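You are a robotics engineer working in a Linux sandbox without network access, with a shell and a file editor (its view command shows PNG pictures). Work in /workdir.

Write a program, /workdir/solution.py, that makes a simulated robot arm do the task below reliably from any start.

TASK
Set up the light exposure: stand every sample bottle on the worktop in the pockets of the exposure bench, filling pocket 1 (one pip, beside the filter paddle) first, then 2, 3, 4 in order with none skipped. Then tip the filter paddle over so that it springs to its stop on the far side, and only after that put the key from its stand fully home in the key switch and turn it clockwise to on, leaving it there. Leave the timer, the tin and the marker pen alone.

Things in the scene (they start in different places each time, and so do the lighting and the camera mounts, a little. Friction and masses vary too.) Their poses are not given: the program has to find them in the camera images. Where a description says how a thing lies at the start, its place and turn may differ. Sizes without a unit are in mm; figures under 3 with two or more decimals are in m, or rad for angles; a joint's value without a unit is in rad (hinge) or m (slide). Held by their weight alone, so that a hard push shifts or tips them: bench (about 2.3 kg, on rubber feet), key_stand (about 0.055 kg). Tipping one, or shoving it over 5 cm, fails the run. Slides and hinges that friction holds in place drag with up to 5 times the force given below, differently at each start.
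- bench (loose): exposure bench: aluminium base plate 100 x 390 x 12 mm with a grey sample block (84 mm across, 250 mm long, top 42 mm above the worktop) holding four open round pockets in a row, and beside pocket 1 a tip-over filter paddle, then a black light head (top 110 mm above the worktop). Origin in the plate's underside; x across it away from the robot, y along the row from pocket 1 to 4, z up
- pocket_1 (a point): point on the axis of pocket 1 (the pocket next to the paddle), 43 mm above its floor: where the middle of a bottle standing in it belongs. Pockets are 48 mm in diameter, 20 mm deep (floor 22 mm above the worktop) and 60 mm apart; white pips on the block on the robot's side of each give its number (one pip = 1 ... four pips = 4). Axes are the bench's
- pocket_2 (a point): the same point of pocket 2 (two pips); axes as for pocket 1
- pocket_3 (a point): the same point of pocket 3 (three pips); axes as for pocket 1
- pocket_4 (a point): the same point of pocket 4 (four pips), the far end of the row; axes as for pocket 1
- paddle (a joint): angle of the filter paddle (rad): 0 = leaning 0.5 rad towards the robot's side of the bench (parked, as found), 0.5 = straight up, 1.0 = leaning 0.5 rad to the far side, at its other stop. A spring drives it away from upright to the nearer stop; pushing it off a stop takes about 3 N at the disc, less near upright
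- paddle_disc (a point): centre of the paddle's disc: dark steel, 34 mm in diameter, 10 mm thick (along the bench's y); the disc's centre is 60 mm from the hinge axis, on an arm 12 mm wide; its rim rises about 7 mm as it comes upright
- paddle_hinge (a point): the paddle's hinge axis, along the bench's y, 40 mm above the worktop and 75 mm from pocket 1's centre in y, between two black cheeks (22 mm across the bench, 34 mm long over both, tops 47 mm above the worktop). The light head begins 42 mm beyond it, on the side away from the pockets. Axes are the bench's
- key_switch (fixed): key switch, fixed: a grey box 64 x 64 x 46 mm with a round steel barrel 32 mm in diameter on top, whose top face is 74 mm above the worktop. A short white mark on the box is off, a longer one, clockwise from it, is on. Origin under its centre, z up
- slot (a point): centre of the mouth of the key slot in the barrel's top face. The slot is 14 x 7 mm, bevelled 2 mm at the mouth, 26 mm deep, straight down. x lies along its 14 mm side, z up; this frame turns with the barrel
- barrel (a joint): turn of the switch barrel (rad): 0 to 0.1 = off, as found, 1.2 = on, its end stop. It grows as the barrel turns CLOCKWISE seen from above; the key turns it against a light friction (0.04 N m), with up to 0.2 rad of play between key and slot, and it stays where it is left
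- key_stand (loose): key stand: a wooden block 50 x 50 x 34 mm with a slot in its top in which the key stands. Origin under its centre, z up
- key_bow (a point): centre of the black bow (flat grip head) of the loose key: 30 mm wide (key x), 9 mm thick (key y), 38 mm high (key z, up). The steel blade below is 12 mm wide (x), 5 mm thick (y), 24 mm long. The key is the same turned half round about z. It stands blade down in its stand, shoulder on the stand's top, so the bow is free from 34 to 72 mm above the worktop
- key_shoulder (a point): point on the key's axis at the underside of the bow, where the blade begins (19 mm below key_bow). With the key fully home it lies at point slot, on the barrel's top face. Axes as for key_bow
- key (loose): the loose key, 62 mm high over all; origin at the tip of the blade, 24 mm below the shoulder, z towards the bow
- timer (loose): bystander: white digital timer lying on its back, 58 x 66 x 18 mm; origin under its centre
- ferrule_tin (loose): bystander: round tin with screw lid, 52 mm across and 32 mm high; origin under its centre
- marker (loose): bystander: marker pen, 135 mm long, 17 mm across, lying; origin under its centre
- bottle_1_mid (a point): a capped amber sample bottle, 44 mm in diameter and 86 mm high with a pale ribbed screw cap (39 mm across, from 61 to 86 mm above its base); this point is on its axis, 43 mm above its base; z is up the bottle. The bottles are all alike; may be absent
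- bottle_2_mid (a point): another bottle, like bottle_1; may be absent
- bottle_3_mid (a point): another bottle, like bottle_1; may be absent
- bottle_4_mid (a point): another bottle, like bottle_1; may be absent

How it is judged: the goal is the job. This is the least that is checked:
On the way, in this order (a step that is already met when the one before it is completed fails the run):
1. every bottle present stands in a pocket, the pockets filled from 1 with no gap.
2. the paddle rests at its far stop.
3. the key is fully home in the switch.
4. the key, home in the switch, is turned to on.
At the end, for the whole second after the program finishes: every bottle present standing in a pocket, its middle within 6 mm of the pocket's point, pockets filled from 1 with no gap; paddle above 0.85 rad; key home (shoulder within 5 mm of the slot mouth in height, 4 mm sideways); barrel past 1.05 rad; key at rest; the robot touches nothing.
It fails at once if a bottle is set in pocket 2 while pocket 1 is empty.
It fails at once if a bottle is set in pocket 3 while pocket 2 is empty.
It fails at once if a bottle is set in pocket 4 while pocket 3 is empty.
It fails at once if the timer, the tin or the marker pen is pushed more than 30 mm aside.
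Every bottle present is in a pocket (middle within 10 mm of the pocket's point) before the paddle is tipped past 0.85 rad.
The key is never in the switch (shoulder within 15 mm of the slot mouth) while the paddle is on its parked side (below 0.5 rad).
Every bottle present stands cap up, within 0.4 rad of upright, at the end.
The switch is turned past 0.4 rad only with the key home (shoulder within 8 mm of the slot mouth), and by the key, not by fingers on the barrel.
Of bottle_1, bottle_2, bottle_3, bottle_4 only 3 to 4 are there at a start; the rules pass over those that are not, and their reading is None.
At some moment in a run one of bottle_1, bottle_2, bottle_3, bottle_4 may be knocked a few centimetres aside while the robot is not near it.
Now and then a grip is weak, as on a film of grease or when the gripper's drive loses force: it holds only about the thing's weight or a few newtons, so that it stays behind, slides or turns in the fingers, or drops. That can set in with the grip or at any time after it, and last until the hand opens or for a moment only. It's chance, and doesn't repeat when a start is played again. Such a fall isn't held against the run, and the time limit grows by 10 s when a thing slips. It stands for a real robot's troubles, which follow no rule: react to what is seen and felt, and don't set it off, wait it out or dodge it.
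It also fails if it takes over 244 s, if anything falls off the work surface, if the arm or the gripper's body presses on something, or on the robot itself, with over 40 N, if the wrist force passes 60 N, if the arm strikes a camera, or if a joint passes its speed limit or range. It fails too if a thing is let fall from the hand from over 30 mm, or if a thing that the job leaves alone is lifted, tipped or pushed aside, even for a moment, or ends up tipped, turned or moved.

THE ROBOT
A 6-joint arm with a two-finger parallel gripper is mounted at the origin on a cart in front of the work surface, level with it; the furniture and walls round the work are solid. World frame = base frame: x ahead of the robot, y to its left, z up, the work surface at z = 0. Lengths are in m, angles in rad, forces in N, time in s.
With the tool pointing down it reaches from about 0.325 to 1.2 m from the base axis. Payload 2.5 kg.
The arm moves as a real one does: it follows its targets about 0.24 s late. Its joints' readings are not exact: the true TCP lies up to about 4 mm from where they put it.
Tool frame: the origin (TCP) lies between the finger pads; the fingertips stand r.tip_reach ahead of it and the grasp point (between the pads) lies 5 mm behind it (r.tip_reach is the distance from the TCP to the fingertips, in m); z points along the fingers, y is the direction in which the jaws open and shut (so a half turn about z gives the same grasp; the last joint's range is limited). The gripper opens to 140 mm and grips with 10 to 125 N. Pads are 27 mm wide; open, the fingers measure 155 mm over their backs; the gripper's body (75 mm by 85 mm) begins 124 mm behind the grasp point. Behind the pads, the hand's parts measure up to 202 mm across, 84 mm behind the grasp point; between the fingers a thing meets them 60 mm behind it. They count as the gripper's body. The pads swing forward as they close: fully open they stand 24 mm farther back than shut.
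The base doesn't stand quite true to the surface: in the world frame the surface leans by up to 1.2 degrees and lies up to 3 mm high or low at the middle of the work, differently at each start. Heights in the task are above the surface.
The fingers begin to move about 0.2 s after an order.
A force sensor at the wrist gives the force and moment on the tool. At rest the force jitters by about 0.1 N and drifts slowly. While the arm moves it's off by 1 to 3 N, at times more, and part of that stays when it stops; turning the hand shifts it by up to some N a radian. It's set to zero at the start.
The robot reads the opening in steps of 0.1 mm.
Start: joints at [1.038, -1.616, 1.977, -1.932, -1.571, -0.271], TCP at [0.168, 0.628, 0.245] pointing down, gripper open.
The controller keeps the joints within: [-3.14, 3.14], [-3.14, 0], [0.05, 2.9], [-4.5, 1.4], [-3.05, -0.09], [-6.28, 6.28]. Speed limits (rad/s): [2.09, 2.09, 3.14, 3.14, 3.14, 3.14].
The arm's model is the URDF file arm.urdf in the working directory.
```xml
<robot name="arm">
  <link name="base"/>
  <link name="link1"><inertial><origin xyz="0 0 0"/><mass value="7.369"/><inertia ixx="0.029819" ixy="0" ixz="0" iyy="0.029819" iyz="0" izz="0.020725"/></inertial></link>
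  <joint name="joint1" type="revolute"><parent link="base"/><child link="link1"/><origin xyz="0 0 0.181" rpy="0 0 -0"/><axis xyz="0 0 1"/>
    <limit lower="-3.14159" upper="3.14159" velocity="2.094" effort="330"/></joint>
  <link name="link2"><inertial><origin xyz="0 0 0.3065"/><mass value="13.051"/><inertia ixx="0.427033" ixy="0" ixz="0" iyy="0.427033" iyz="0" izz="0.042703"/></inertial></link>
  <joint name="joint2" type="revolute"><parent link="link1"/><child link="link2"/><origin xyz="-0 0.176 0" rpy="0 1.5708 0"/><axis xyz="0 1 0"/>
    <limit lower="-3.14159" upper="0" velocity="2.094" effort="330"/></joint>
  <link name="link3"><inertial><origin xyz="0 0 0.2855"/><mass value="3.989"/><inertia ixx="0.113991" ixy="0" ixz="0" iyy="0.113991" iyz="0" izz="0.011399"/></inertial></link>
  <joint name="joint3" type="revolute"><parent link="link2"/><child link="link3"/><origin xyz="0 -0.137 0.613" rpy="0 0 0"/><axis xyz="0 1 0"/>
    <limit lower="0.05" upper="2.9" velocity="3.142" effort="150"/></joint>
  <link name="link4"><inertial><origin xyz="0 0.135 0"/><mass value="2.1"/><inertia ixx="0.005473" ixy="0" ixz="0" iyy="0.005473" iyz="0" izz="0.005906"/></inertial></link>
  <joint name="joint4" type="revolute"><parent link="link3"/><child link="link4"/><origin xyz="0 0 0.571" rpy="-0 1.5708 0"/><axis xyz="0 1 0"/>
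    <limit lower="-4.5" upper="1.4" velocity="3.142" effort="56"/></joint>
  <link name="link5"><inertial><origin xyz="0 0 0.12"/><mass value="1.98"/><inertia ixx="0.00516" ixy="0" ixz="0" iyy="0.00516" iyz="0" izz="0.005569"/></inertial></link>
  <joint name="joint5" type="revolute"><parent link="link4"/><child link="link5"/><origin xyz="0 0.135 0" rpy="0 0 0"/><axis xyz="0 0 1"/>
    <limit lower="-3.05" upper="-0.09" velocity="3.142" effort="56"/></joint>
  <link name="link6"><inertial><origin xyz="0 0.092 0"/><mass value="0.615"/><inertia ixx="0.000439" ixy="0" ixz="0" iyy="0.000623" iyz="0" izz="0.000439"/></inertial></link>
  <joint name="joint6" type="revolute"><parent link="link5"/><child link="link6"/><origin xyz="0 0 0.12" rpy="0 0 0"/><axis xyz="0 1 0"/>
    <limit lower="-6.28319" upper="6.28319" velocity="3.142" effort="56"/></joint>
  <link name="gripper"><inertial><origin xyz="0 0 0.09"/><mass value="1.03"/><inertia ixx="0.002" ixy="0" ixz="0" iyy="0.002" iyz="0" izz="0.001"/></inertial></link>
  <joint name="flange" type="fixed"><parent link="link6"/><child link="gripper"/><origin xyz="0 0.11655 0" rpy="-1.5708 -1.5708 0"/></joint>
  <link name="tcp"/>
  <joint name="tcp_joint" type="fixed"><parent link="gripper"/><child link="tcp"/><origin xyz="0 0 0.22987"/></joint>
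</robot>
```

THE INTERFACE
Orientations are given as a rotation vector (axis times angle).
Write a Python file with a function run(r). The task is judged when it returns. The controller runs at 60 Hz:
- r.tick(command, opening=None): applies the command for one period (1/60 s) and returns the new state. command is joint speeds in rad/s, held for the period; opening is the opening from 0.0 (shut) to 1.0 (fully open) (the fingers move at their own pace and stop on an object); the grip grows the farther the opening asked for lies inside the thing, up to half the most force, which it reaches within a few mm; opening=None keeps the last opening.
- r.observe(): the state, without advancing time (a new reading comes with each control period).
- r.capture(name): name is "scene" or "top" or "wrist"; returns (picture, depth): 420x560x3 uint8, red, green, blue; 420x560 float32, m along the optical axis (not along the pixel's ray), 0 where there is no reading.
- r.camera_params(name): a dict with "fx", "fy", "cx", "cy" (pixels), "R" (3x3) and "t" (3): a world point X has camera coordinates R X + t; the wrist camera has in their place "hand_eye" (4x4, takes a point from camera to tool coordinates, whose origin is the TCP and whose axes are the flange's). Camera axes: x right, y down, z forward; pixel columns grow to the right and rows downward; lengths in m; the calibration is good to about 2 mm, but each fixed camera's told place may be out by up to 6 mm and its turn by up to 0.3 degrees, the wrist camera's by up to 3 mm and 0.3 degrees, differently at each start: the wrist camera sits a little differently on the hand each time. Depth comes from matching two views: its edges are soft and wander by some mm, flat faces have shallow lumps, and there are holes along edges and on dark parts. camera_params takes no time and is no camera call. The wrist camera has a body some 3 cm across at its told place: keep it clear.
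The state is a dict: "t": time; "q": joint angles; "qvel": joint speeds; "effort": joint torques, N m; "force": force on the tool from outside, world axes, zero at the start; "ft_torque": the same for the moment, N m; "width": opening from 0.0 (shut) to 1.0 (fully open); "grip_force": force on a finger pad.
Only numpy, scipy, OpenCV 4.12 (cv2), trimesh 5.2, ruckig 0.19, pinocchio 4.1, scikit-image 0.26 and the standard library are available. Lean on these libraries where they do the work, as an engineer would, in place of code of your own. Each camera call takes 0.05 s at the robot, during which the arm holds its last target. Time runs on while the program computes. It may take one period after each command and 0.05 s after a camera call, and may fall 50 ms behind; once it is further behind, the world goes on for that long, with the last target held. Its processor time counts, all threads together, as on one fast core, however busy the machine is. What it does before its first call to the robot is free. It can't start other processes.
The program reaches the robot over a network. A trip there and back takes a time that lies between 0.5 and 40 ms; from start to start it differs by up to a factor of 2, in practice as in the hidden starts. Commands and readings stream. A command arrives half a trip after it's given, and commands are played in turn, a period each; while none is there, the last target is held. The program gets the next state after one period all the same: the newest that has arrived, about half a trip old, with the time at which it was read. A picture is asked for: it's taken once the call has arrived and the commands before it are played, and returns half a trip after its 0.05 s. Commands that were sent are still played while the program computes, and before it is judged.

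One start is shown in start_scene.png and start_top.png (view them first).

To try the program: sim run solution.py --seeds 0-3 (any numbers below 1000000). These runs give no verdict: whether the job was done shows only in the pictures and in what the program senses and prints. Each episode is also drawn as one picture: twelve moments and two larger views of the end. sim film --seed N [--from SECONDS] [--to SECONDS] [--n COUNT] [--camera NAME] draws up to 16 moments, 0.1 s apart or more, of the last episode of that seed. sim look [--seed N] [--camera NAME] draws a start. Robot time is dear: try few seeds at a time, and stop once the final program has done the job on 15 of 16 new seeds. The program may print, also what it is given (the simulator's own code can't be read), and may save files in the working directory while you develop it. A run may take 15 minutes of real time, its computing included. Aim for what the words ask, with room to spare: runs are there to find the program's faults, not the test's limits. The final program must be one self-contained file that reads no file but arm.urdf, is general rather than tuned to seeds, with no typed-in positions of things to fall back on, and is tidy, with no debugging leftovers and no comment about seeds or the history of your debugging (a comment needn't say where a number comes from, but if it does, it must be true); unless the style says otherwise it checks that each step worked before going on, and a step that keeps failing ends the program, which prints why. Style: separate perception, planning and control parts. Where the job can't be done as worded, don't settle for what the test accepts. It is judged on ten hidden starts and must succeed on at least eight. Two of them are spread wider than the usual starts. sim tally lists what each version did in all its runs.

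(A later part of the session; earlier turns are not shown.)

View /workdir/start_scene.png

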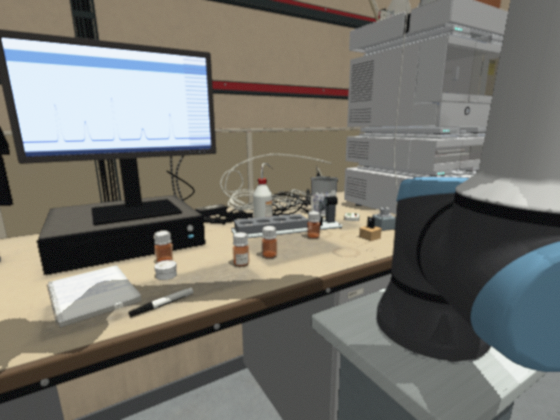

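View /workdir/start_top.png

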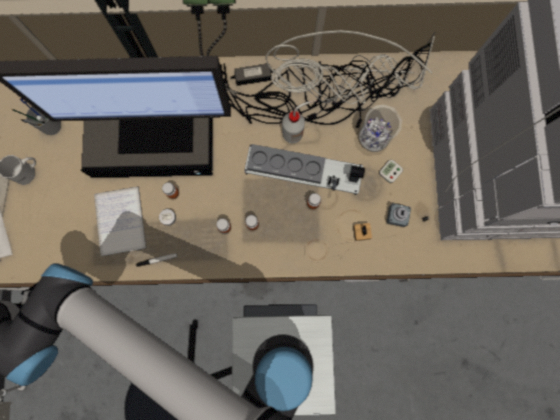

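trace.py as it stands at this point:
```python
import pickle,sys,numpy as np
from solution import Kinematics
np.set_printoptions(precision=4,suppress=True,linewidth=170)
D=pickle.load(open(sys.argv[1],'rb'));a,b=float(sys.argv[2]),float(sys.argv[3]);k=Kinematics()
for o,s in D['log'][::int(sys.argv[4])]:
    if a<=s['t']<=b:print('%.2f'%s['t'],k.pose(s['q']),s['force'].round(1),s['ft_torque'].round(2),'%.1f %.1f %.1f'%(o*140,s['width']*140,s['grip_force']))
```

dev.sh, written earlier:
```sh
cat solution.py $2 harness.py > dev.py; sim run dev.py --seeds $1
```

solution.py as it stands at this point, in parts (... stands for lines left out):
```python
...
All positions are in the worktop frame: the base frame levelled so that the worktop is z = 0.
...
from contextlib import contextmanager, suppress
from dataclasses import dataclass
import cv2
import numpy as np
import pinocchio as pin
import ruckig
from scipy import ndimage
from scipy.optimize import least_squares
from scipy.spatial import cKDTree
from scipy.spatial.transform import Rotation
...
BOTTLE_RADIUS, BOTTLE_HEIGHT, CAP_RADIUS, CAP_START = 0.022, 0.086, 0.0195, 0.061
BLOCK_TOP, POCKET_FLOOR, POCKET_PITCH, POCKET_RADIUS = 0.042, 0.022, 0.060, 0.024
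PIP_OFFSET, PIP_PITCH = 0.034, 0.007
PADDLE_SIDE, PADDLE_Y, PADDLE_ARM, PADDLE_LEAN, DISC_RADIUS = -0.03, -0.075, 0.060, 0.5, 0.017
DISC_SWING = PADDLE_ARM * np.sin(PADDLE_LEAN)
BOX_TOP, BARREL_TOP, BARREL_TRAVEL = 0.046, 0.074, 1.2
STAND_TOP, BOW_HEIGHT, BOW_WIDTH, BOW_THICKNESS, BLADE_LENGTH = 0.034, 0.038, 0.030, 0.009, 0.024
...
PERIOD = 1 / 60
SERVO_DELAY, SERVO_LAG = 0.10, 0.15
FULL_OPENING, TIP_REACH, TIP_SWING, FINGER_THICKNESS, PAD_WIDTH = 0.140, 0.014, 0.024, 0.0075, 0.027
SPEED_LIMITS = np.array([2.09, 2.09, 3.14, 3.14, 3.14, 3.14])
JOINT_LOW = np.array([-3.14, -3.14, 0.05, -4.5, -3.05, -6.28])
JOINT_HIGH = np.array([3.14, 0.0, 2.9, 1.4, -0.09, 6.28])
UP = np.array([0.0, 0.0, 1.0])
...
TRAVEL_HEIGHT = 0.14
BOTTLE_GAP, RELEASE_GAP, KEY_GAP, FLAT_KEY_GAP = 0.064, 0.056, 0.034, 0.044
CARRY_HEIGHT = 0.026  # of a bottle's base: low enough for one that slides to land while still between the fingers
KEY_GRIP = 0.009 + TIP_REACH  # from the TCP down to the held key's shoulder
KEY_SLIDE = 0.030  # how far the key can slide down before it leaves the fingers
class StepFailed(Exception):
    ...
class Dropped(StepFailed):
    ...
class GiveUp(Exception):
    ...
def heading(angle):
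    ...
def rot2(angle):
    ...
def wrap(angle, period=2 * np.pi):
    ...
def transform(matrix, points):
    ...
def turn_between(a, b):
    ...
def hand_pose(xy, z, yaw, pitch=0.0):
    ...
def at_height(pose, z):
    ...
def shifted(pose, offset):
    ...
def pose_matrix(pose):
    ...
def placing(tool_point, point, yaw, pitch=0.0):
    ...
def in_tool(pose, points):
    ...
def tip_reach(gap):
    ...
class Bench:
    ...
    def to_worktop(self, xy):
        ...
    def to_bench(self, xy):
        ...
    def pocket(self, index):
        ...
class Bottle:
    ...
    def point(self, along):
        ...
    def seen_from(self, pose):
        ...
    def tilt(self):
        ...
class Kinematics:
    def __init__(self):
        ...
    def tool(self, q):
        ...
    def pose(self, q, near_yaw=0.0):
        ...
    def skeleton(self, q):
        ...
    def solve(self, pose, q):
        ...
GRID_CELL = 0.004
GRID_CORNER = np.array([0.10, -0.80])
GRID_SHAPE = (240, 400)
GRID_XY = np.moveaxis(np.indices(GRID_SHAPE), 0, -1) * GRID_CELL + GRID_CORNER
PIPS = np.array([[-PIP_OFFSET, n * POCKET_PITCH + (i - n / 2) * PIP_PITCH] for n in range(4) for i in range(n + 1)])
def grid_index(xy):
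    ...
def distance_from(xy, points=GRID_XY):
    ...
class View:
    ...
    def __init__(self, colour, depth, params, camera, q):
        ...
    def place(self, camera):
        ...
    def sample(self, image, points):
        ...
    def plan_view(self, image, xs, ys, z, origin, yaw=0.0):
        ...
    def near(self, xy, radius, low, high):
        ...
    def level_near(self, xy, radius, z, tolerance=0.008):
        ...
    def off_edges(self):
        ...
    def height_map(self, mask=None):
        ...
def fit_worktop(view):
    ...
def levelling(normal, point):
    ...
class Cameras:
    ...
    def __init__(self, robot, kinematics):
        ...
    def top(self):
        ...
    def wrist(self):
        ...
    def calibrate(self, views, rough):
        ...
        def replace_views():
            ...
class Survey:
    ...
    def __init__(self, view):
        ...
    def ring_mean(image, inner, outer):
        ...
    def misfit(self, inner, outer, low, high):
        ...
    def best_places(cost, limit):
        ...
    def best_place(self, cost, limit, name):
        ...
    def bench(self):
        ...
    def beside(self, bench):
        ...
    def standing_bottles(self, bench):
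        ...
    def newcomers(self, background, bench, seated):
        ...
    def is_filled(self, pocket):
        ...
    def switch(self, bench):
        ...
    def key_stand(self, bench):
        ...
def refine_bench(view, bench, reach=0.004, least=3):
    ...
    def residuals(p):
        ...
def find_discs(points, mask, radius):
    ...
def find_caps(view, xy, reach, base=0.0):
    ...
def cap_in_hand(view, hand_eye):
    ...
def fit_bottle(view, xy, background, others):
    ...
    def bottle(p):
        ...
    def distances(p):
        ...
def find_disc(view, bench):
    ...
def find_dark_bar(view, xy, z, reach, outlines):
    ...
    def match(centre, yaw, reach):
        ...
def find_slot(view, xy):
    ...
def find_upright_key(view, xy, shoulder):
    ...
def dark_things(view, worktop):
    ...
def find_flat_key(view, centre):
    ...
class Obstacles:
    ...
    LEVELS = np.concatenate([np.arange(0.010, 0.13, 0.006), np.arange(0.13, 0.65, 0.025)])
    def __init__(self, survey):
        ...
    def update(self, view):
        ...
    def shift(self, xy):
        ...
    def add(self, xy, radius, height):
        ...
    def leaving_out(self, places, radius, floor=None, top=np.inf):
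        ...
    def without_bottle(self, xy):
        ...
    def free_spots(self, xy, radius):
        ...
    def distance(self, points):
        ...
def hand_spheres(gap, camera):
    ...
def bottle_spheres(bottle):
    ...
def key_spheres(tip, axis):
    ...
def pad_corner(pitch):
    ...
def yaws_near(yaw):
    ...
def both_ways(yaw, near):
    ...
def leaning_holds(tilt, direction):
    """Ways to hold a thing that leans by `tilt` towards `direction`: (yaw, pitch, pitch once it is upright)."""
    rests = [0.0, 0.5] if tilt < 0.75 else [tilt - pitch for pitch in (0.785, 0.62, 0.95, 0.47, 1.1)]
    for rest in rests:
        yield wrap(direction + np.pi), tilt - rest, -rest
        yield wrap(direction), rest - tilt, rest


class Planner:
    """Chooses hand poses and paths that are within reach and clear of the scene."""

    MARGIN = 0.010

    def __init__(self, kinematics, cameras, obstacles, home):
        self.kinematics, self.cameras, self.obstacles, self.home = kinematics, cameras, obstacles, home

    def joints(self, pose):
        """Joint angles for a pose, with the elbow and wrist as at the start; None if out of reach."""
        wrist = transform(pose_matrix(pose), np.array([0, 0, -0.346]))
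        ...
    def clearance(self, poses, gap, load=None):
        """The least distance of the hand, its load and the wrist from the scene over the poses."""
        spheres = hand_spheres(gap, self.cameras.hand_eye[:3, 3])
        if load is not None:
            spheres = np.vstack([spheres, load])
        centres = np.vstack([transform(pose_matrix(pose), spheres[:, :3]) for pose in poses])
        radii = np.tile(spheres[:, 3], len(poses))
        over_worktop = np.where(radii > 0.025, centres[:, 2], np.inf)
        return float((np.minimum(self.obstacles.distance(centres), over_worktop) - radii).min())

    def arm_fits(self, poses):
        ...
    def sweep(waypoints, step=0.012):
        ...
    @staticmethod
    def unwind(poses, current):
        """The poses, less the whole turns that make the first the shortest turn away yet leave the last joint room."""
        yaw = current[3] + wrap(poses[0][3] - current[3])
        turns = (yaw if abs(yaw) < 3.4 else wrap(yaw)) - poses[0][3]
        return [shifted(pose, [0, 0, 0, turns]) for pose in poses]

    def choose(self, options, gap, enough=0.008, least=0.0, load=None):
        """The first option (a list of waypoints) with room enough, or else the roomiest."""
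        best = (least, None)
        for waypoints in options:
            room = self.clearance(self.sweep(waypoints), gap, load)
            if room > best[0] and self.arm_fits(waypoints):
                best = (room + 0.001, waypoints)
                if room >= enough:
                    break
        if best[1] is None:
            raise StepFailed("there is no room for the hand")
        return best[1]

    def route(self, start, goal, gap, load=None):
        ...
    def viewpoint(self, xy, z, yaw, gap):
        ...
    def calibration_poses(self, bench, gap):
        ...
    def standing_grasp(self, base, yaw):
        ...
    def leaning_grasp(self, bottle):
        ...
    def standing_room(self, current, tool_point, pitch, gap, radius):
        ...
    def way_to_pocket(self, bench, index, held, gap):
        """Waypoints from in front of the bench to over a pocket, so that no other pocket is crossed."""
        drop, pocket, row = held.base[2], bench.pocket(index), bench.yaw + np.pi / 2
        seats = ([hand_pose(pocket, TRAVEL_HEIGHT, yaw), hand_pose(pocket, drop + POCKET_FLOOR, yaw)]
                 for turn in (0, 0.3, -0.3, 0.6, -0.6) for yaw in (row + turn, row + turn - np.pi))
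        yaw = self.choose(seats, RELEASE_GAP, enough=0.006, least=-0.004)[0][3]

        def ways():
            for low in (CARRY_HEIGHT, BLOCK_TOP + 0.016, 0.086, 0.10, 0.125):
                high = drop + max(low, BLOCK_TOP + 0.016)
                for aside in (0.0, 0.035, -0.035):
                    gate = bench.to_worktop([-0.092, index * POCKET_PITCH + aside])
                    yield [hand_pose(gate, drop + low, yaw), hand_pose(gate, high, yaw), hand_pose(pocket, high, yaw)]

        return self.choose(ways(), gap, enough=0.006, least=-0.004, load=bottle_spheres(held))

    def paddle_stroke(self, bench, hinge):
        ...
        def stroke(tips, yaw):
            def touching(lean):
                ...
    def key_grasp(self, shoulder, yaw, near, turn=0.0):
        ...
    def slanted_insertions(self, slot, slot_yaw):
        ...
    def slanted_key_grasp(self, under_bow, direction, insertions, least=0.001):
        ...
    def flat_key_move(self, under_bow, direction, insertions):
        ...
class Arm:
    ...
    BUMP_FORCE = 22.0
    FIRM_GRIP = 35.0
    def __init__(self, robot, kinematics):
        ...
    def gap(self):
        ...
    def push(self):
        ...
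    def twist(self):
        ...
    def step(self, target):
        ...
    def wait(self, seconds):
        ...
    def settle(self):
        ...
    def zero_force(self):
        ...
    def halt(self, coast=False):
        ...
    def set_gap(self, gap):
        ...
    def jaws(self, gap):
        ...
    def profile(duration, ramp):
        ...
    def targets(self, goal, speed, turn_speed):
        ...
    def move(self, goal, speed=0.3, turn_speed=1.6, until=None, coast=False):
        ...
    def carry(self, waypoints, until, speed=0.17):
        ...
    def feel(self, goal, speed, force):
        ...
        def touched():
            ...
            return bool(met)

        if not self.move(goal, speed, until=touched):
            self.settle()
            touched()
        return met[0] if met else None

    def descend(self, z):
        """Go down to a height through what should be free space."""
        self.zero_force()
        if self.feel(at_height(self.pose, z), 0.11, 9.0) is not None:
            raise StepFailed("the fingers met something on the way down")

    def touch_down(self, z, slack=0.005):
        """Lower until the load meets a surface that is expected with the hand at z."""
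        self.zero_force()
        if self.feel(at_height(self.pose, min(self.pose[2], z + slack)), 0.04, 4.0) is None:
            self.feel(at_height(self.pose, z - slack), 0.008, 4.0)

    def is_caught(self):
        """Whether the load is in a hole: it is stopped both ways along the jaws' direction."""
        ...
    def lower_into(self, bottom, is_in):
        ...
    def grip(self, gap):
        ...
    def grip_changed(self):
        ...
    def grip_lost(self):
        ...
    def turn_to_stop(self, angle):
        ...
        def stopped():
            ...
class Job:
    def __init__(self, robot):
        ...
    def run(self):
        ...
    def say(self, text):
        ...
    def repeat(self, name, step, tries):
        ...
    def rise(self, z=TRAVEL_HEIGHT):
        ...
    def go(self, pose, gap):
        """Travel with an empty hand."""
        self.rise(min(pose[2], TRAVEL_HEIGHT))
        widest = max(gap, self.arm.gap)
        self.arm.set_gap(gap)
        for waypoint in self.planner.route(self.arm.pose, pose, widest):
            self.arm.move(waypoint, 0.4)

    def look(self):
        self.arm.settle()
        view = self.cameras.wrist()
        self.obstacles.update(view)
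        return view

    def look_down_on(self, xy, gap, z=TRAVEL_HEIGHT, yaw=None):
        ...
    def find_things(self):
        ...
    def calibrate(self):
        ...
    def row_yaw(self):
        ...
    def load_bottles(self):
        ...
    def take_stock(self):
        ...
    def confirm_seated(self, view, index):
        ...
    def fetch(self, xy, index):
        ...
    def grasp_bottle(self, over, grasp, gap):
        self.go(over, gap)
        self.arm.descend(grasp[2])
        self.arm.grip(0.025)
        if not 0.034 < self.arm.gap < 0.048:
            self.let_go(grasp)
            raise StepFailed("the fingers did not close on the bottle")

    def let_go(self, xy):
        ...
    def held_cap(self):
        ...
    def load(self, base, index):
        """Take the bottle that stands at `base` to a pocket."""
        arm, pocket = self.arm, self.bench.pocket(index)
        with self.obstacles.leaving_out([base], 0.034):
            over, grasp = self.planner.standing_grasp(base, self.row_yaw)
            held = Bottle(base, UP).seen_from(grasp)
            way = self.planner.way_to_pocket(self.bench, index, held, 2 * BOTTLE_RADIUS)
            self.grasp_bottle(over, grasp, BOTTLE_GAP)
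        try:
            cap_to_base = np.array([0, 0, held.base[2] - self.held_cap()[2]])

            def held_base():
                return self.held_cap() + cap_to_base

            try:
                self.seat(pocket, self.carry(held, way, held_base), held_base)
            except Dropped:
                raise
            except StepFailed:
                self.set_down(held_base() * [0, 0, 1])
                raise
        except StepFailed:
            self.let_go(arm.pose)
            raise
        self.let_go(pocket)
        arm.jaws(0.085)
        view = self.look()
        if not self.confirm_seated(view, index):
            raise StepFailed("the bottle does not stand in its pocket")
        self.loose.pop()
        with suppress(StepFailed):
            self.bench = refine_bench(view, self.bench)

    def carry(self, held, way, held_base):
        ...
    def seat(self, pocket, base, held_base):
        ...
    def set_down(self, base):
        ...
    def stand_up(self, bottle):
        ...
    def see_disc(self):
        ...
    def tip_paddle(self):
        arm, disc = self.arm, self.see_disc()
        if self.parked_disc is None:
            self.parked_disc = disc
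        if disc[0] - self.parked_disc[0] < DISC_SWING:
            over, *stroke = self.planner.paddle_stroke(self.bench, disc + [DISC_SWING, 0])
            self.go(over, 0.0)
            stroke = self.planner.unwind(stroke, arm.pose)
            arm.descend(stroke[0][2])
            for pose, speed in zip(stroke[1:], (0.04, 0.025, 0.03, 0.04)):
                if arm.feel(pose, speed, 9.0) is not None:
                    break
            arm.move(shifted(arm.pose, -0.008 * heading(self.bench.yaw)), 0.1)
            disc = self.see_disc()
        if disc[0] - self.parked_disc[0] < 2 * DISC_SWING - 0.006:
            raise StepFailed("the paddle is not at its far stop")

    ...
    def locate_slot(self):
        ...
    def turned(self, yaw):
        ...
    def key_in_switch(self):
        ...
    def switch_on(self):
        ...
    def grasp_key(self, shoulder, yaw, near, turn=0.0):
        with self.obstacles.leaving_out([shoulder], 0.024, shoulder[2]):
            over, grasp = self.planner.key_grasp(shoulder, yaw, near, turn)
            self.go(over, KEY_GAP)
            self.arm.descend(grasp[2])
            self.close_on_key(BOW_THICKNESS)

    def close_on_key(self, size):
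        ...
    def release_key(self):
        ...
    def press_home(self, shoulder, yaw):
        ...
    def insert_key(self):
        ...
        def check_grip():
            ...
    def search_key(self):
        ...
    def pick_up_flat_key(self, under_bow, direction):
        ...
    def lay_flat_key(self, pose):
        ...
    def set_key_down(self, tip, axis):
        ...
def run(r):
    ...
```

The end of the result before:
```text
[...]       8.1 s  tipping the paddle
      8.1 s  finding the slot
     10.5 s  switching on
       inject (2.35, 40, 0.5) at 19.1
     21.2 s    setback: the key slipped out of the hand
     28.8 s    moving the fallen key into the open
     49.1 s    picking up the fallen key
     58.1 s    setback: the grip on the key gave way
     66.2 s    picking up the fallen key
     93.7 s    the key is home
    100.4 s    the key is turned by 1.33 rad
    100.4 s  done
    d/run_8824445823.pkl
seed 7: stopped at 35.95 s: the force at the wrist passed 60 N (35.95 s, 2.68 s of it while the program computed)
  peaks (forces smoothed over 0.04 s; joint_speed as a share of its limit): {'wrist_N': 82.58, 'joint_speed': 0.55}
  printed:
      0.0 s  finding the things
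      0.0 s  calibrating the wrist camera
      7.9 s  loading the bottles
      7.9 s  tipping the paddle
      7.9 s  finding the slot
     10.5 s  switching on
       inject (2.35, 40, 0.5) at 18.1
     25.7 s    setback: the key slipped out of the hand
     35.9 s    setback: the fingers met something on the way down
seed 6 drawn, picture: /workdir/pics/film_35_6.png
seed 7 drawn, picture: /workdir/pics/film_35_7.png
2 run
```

```bash
cd /workdir; ls -t d/run_* | head -2; python trace.py d/run_8824445823.pkl 54.5 57.5 9;echo; python trace.py d/run_8824445823.pkl 70 86 30; sim film --seed 7 --from 17.5 --to 36 --n 16 --camera wrist
```

View /workdir/pics/part_6_7.png

```text
d/run_8824445823.pkl
d/run_8518828339.pkl
54.59 [ 0.4952 -0.4151  0.0236 -3.0381  0.6304] [-0.5 -0.   0.1] [ 0.12 -1.38  0.01] 44.0 44.0 0.0
54.74 [ 0.4952 -0.4151  0.0224 -3.0381  0.6304] [-0.4 -0.3  0.4] [ 0.12 -1.39  0.  ] 44.0 44.0 0.0
54.89 [ 0.4952 -0.4151  0.0212 -3.0381  0.6304] [-0.7  0.   0.5] [ 0.12 -1.39  0.01] 44.0 44.0 0.0
55.04 [ 0.4952 -0.4152  0.0201 -3.0381  0.6305] [-0.6  0.2  4.8] [ 0.27 -0.44 -0.14] 44.0 44.0 2.3
55.19 [ 0.4952 -0.4153  0.0198 -3.0379  0.6305] [-1.5  2.8 11.2] [ 0.93  1.12 -0.64] 44.0 44.0 5.3
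55.34 [ 0.4952 -0.4152  0.0206 -3.038   0.6305] [-0.7 -0.2  0.6] [ 0.16 -1.33 -0.02] 44.0 44.0 0.1
55.49 [ 0.4952 -0.4152  0.0217 -3.0381  0.6304] [-0.5 -0.  -0. ] [ 0.12 -1.39  0.01] 0.0 44.0 0.0
55.64 [ 0.4952 -0.4152  0.022  -3.0381  0.6304] [-0.7 -0.2  0. ] [ 0.1  -1.39  0.01] 0.0 44.0 0.0
55.79 [ 0.4954 -0.4154  0.0223 -3.0379  0.6302] [0.1 0.1 3.1] [ 0.23 -1.03 -0.07] 0.0 25.4 61.7
55.94 [ 0.4954 -0.4154  0.0223 -3.038   0.6302] [ 0.1 -0.2  3.7] [ 0.06 -0.85  0.02] 0.0 25.4 61.8
56.09 [ 0.4953 -0.4152  0.0224 -3.038   0.6304] [-0.5 -0.3  0. ] [ 0.14 -1.43 -0.01] 0.0 29.8 2.4
56.24 [ 0.4953 -0.4153  0.0223 -3.038   0.6303] [-0.8 -0.   0.4] [ 0.16 -1.32 -0.02] 0.0 29.8 2.0
56.39 [ 0.4954 -0.4154  0.022  -3.038   0.6302] [-0.4  0.2  0.5] [ 0.17 -1.34 -0.03] 0.0 29.8 2.0
56.54 [ 0.4954 -0.4154  0.0209 -3.0379  0.6302] [-0.7  0.2  3.7] [ 0.16 -0.73 -0.05] 0.0 29.9 2.9
56.69 [ 0.4956 -0.4157  0.0207 -3.0377  0.6301] [-0.6  0.2  8.1] [ 0.1   0.21 -0.04] 46.1 30.1 4.2
56.84 [ 0.4956 -0.4157  0.0208 -3.0378  0.63  ] [-0.4 -0.4  1.2] [-0.   -1.24  0.09] 46.1 37.8 0.3
56.99 [ 0.4954 -0.4155  0.0207 -3.0378  0.6302] [-0.5 -0.2  0.3] [ 0.12 -1.38  0.01] 46.1 46.0 0.0
57.14 [ 0.4954 -0.4155  0.0208 -3.0379  0.6302] [-0.5 -0.1  0.2] [ 0.12 -1.4   0.01] 46.1 46.0 0.0
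57.29 [ 0.4953 -0.4154  0.0246 -3.0379  0.6306] [-0.7  0.1 -0.7] [ 0.12 -1.46  0.01] 46.1 46.0 0.0
57.44 [ 0.4955 -0.4154  0.0399 -3.0379  0.6308] [-1.6  0.  -0.9] [ 0.11 -1.47  0.  ] 46.1 46.0 0.0

70.30 [ 0.4956 -0.4163  0.0338 -3.0431  0.6305] [-0.6 -0.3  0.6] [ 0.12 -1.38  0.01] 44.0 44.0 0.0
70.80 [ 0.4956 -0.4163  0.0317 -3.0431  0.6304] [-0.9 -0.4  0.6] [ 0.11 -1.37  0.01] 44.0 44.0 0.0
71.30 [ 0.4955 -0.4163  0.0279 -3.0431  0.6304] [-0.5  0.   0.6] [ 0.12 -1.38  0.01] 44.0 44.0 0.0
71.80 [ 0.4955 -0.4163  0.0239 -3.0431  0.6304] [-0.5 -0.3  0.3] [ 0.12 -1.38  0.01] 44.0 44.0 0.0
72.30 [ 0.4955 -0.4163  0.02   -3.0431  0.6305] [-0.8  1.1  6.3] [ 0.37 -0.17 -0.21] 44.0 44.0 2.9
72.80 [ 0.4955 -0.4163  0.0219 -3.043   0.6304] [-0.3  0.   0.3] [ 0.11 -1.38  0.01] 0.0 44.0 0.0
73.30 [ 0.4955 -0.4164  0.0225 -3.0431  0.6304] [-0.9  0.2 -0.7] [ 0.13 -1.48  0.01] 0.0 25.4 61.4
73.80 [ 0.4957 -0.4164  0.0389 -3.043   0.6304] [-0.5 -0.1  0. ] [ 0.11 -1.45  0.01] 0.0 25.4 61.4
74.30 [ 0.4956 -0.4163  0.0496 -3.0431  0.6309] [-0.7 -0.7 -1.5] [ 0.12 -1.54  0.  ] 0.0 25.4 61.4
74.80 [ 0.497  -0.417   0.1228 -3.043   0.6301] [-0.4  0.3  0.4] [ 0.11 -1.4   0.01] 0.0 25.4 61.4
75.30 [ 0.4975 -0.4162  0.1374 -3.0069  0.6168] [-0.5 -0.9 -0.9] [ 0.07 -1.49  0.07] 0.0 25.4 61.3
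75.80 [ 0.5072 -0.4066  0.1361 -2.4812  0.4164] [-1.  -0.2 -1. ] [ 0.59 -0.82 -0.01] 0.0 25.4 61.3
76.30 [ 0.5179 -0.3957  0.1364 -1.8787  0.1991] [-0.6 -0.5 -0.5] [ 0.45 -0.16  0.01] 0.0 25.4 61.3
76.80 [ 0.5296 -0.3855  0.1366 -1.2758 -0.0158] [-0.2 -0.7 -0.7] [-0.06 -0.02  0.02] 0.0 25.4 61.3
77.30 [ 0.5379 -0.3778  0.1371 -0.8401 -0.1726] [ 0.1 -0.5 -0.5] [-0.35 -0.35  0.02] 0.0 25.4 61.4
77.80 [ 0.5404 -0.3803  0.1371 -0.6852 -0.2279] [ 0.   0.3 -0.6] [-0.38 -0.42  0.01] 0.0 25.4 61.3
78.30 [ 0.5474 -0.3877  0.1368 -0.2812 -0.3718] [-0.4 -1.  -0.7] [-0.29 -0.89  0.02] 0.0 25.4 61.3
78.80 [ 0.5545 -0.3952  0.1365  0.1258 -0.515 ] [ 0.3 -0.3 -0.2] [ 0.12 -1.25 -0.  ] 0.0 25.4 61.4
79.30 [ 0.562  -0.4032  0.136   0.5334 -0.6558] [ 0.3  0.1 -0.4] [ 0.75 -1.36 -0.02] 0.0 25.4 61.4
79.80 [ 0.5708 -0.4115  0.135   0.9421 -0.7942] [-0.3  1.  -0.3] [ 1.45 -1.1  -0.03] 0.0 25.4 61.4
80.30 [ 0.5783 -0.4184  0.1342  1.3223 -0.9248] [-0.5  0.2 -0.6] [ 1.98 -0.51 -0.08] 0.0 25.4 61.4
80.80 [ 0.5774 -0.4184  0.1366  1.3761 -0.9499] [-0.2 -0.3 -0.7] [ 2.   -0.43 -0.04] 0.0 25.4 61.4
81.30 [ 0.5774 -0.4184  0.136   1.3756 -0.9499] [ 0.3 -0.  -0.5] [ 1.99 -0.43 -0.03] 0.0 25.4 61.4
81.80 [ 0.5773 -0.4184  0.1292  1.3756 -0.9499] [-0.2 -0.3 -0.7] [ 2.   -0.44 -0.04] 0.0 25.4 61.4
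82.30 [ 0.5772 -0.4183  0.1221  1.3756 -0.9499] [-0.1  0.  -0.5] [ 2.   -0.44 -0.03] 0.0 25.4 61.4
82.80 [ 0.5771 -0.4183  0.1151  1.3756 -0.9498] [-0.4  0.5 -0.6] [ 2.03 -0.44 -0.04] 0.0 25.4 61.4
83.30 [ 0.577  -0.4183  0.1081  1.3756 -0.9498] [-0.   0.4 -0.1] [ 2.02 -0.44 -0.03] 0.0 25.4 61.4
83.80 [ 0.577  -0.4182  0.1026  1.3756 -0.9498] [-0.1  0.1 -0.5] [ 2.04 -0.44 -0.03] 0.0 25.4 61.4
84.30 [ 0.577  -0.4183  0.1007  1.3756 -0.9498] [ 0.2  0.3 -0.4] [ 2.03 -0.44 -0.03] 0.0 25.4 61.4
84.80 [ 0.5769 -0.4182  0.0982  1.3756 -0.9498] [ 0.2  0.2 -0.2] [ 2.03 -0.45 -0.03] 0.0 25.4 61.4
85.30 [ 0.577  -0.4183  0.0977  1.3755 -0.9504] [-0.2  0.1 -0. ] [ 1.89 -0.41 -0.04] 41.4 41.4 0.0
85.80 [ 0.5772 -0.4184  0.114   1.3754 -0.9502] [-0.6  0.2 -1. ] [ 1.93 -0.42 -0.05] 41.4 41.4 0.0
picture: /workdir/pics/part_6_7.png
```

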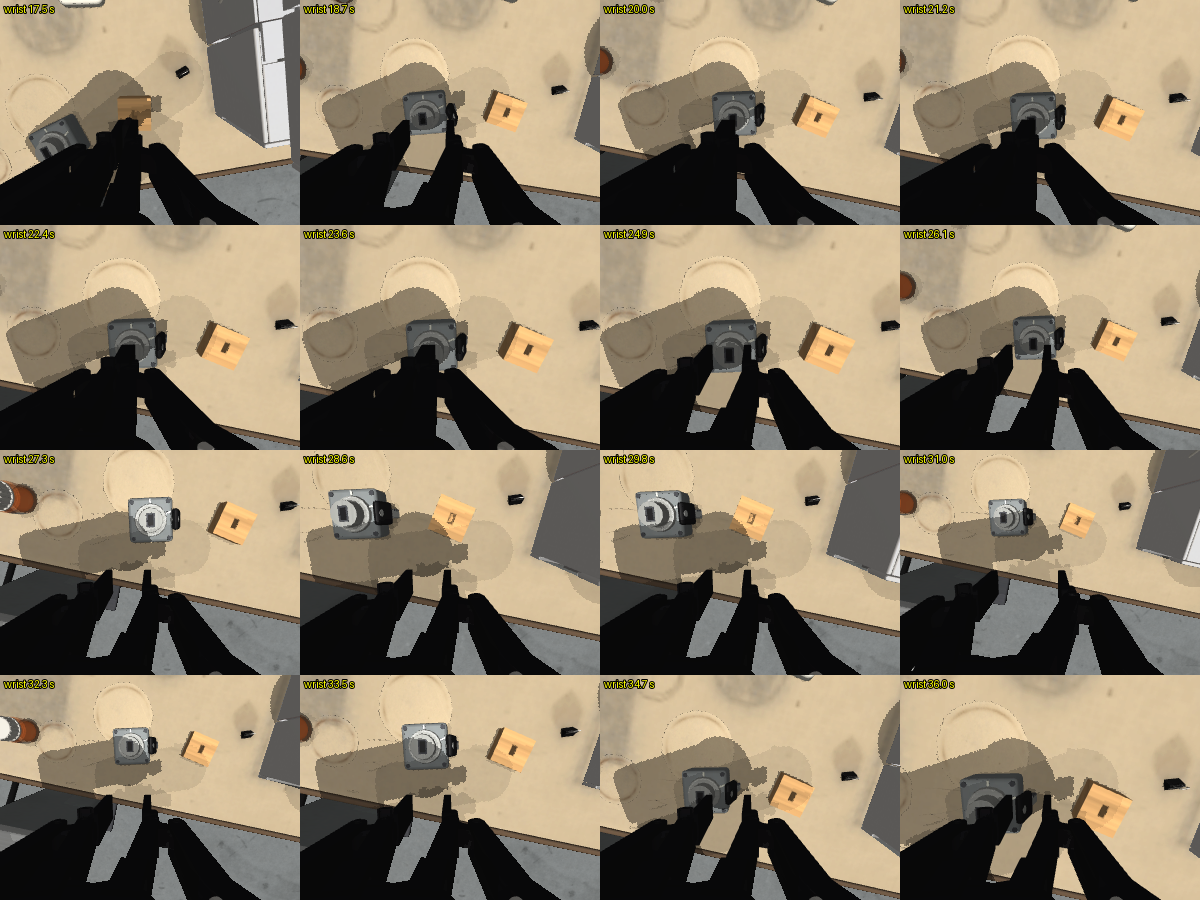

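```bash
cd /workdir; python - <<'E'
exec(open('ed.py').read())
rep('''        return float((np.minimum(self.obstacles.distance(centres), over_worktop) - radii).min())''',
'''        room = np.minimum(self.obstacles.distance(centres), over_worktop) - radii
        return float(np.where(room > 0, room, room * radii.max() / radii).min())''')
rep('''        """The least distance of the hand, its load and the wrist from the scene over the poses."""''',
'''        """The least distance of the hand, its load and the wrist from the scene over the poses.

        An overlap is scaled up for the small parts, so that a fingertip sunk into something counts in full.
        """''')
rep("    MARGIN = 0.010\n","    MARGIN = 0.010\n    SQUEEZE = -0.012  # the overlap accepted as a last resort: the map and the hand's model err on the large side\n")
import re
n=len(re.findall(r"least=-0\.0\d+",s));print(n)
s=re.sub(r"least=-0\.0\d+","least=self.SQUEEZE",s)
rep("def choose(self, options, gap, enough=0.008, least=0.0,","def choose(self, options, gap, enough=0.008, least=SQUEEZE,")
s=re.sub(r",\s+least=self.SQUEEZE","",s)
rep("for turn in (0, 0.3, -0.3, 0.6, -0.6) for","for turn in (0, 0.3, -0.3, 0.6, -0.6, 0.85, -0.85) for")
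rep('''    def descend(self, z):
        """Go down to a height through what should be free space."""
        self.zero_force()
        if self.feel(at_height(self.pose, z), 0.11, 9.0) is not None:
            raise StepFailed("the fingers met something on the way down")

''','')
rep('''    def look(self):''','''    def descend(self, z):
        """Go down to a height through what should be free space; slowly if there is little room."""
        arm, goal = self.arm, at_height(self.arm.pose, z)
        arm.zero_force()
        room = self.planner.clearance(self.planner.sweep([arm.pose, goal]), arm.gap)
        if arm.feel(goal, 0.10 if room > 0.005 else 0.035, 7.0) is not None:
            raise StepFailed("the fingers met something on the way down")

    def look(self):''')
s=s.replace("self.arm.descend(","self.descend(").replace("arm.descend(","self.descend(")
rep("        arm.jaws(0.085)\n","")
save()
E
awk 'length>120{print FILENAME":"NR": "length}' solution.py; sh dev.sh 9-12
```

```text
6
seed 9: ran (137.56 s, 3.52 s of it while the program computed)
  peaks (forces smoothed over 0.04 s; joint_speed as a share of its limit): {'wrist_N': 13.83, 'joint_speed': 0.55}
  printed:
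      0.0 s  finding the things
      0.0 s  calibrating the wrist camera
      8.2 s  loading the bottles
     16.9 s    the grip gave way: the bottle has slid 4 mm
     21.0 s    setback: the bottle slipped in the hand
     26.3 s    the grip gave way: the bottle has slid -0 mm
     28.0 s    setback: the bottle slipped in the hand
     33.0 s    the grip gave way: the bottle has slid -0 mm
     35.5 s    setback: the bottle slipped in the hand
     50.0 s    pocket 1 is filled
     65.1 s    pocket 2 is filled
     80.9 s    pocket 3 is filled
     97.6 s    pocket 4 is filled
    101.0 s    4 in pockets, 0 left
    101.0 s  tipping the paddle
    113.3 s  finding the slot
    115.1 s  switching on
    128.8 s    the key is home
    135.1 s    the key is turned by 1.36 rad
    135.1 s  done
    d/run_9143441408.pkl
seed 10: ran (114.42 s, 3.98 s of it while the program computed)
  peaks (forces smoothed over 0.04 s; joint_speed as a share of its limit): {'wrist_N': 13.17, 'joint_speed': 0.55}
  printed:
      0.0 s  finding the things
      0.0 s  calibrating the wrist camera
      8.3 s  loading the bottles
     23.2 s    pocket 1 is filled
     29.2 s    the grip gave way: the bottle has slid -0 mm
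     32.0 s    setback: the bottle slipped in the hand
     46.7 s    pocket 2 is filled
     62.8 s    pocket 3 is filled
     66.4 s    3 in pockets, 0 left
     66.4 s  tipping the paddle
     78.8 s  finding the slot
     80.5 s  switching on
     89.5 s    setback: the grip on the key gave way
    105.8 s    the key is home
    112.2 s    the key is turned by 1.38 rad
    112.2 s  done
    d/run_9103066634.pkl
seed 11: ran (110.19 s, 3.06 s of it while the program computed)
  peaks (forces smoothed over 0.04 s; joint_speed as a share of its limit): {'wrist_N': 12.31, 'joint_speed': 0.55}
  printed:
      0.0 s  finding the things
      0.0 s  calibrating the wrist camera
      8.1 s  loading the bottles
     23.9 s    pocket 1 is filled
     40.5 s    pocket 2 is filled
     55.2 s    pocket 3 is filled
     69.7 s    pocket 4 is filled
     72.9 s    4 in pockets, 0 left
     72.9 s  tipping the paddle
     85.0 s  finding the slot
     87.1 s  switching on
    101.6 s    the key is home
    108.0 s    the key is turned by 1.39 rad
    108.0 s  done
    d/run_9076520809.pkl
seed 12: ran (112.37 s, 3.22 s of it while the program computed)
  peaks (forces smoothed over 0.04 s; joint_speed as a share of its limit): {'wrist_N': 13.11, 'joint_speed': 0.55}
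  printed:
      0.0 s  finding the things
      0.0 s  calibrating the wrist camera
      8.2 s  loading the bottles
     22.6 s    pocket 1 is filled
     39.7 s    pocket 2 is filled
     55.6 s    pocket 3 is filled
     72.2 s    pocket 4 is filled
     75.5 s    4 in pockets, 0 left
     75.5 s  tipping the paddle
     87.8 s  finding the slot
     89.5 s  switching on
    104.2 s    the key is home
    110.2 s    the key is turned by 1.29 rad
    110.2 s  done
    d/run_9078096210.pkl
seed 9 drawn, picture: /workdir/pics/film_39_9.png
seed 10 drawn, picture: /workdir/pics/film_39_10.png
seed 11 drawn, picture: /workdir/pics/film_39_11.png
seed 12 drawn, picture: /workdir/pics/film_39_12.png
4 run
```

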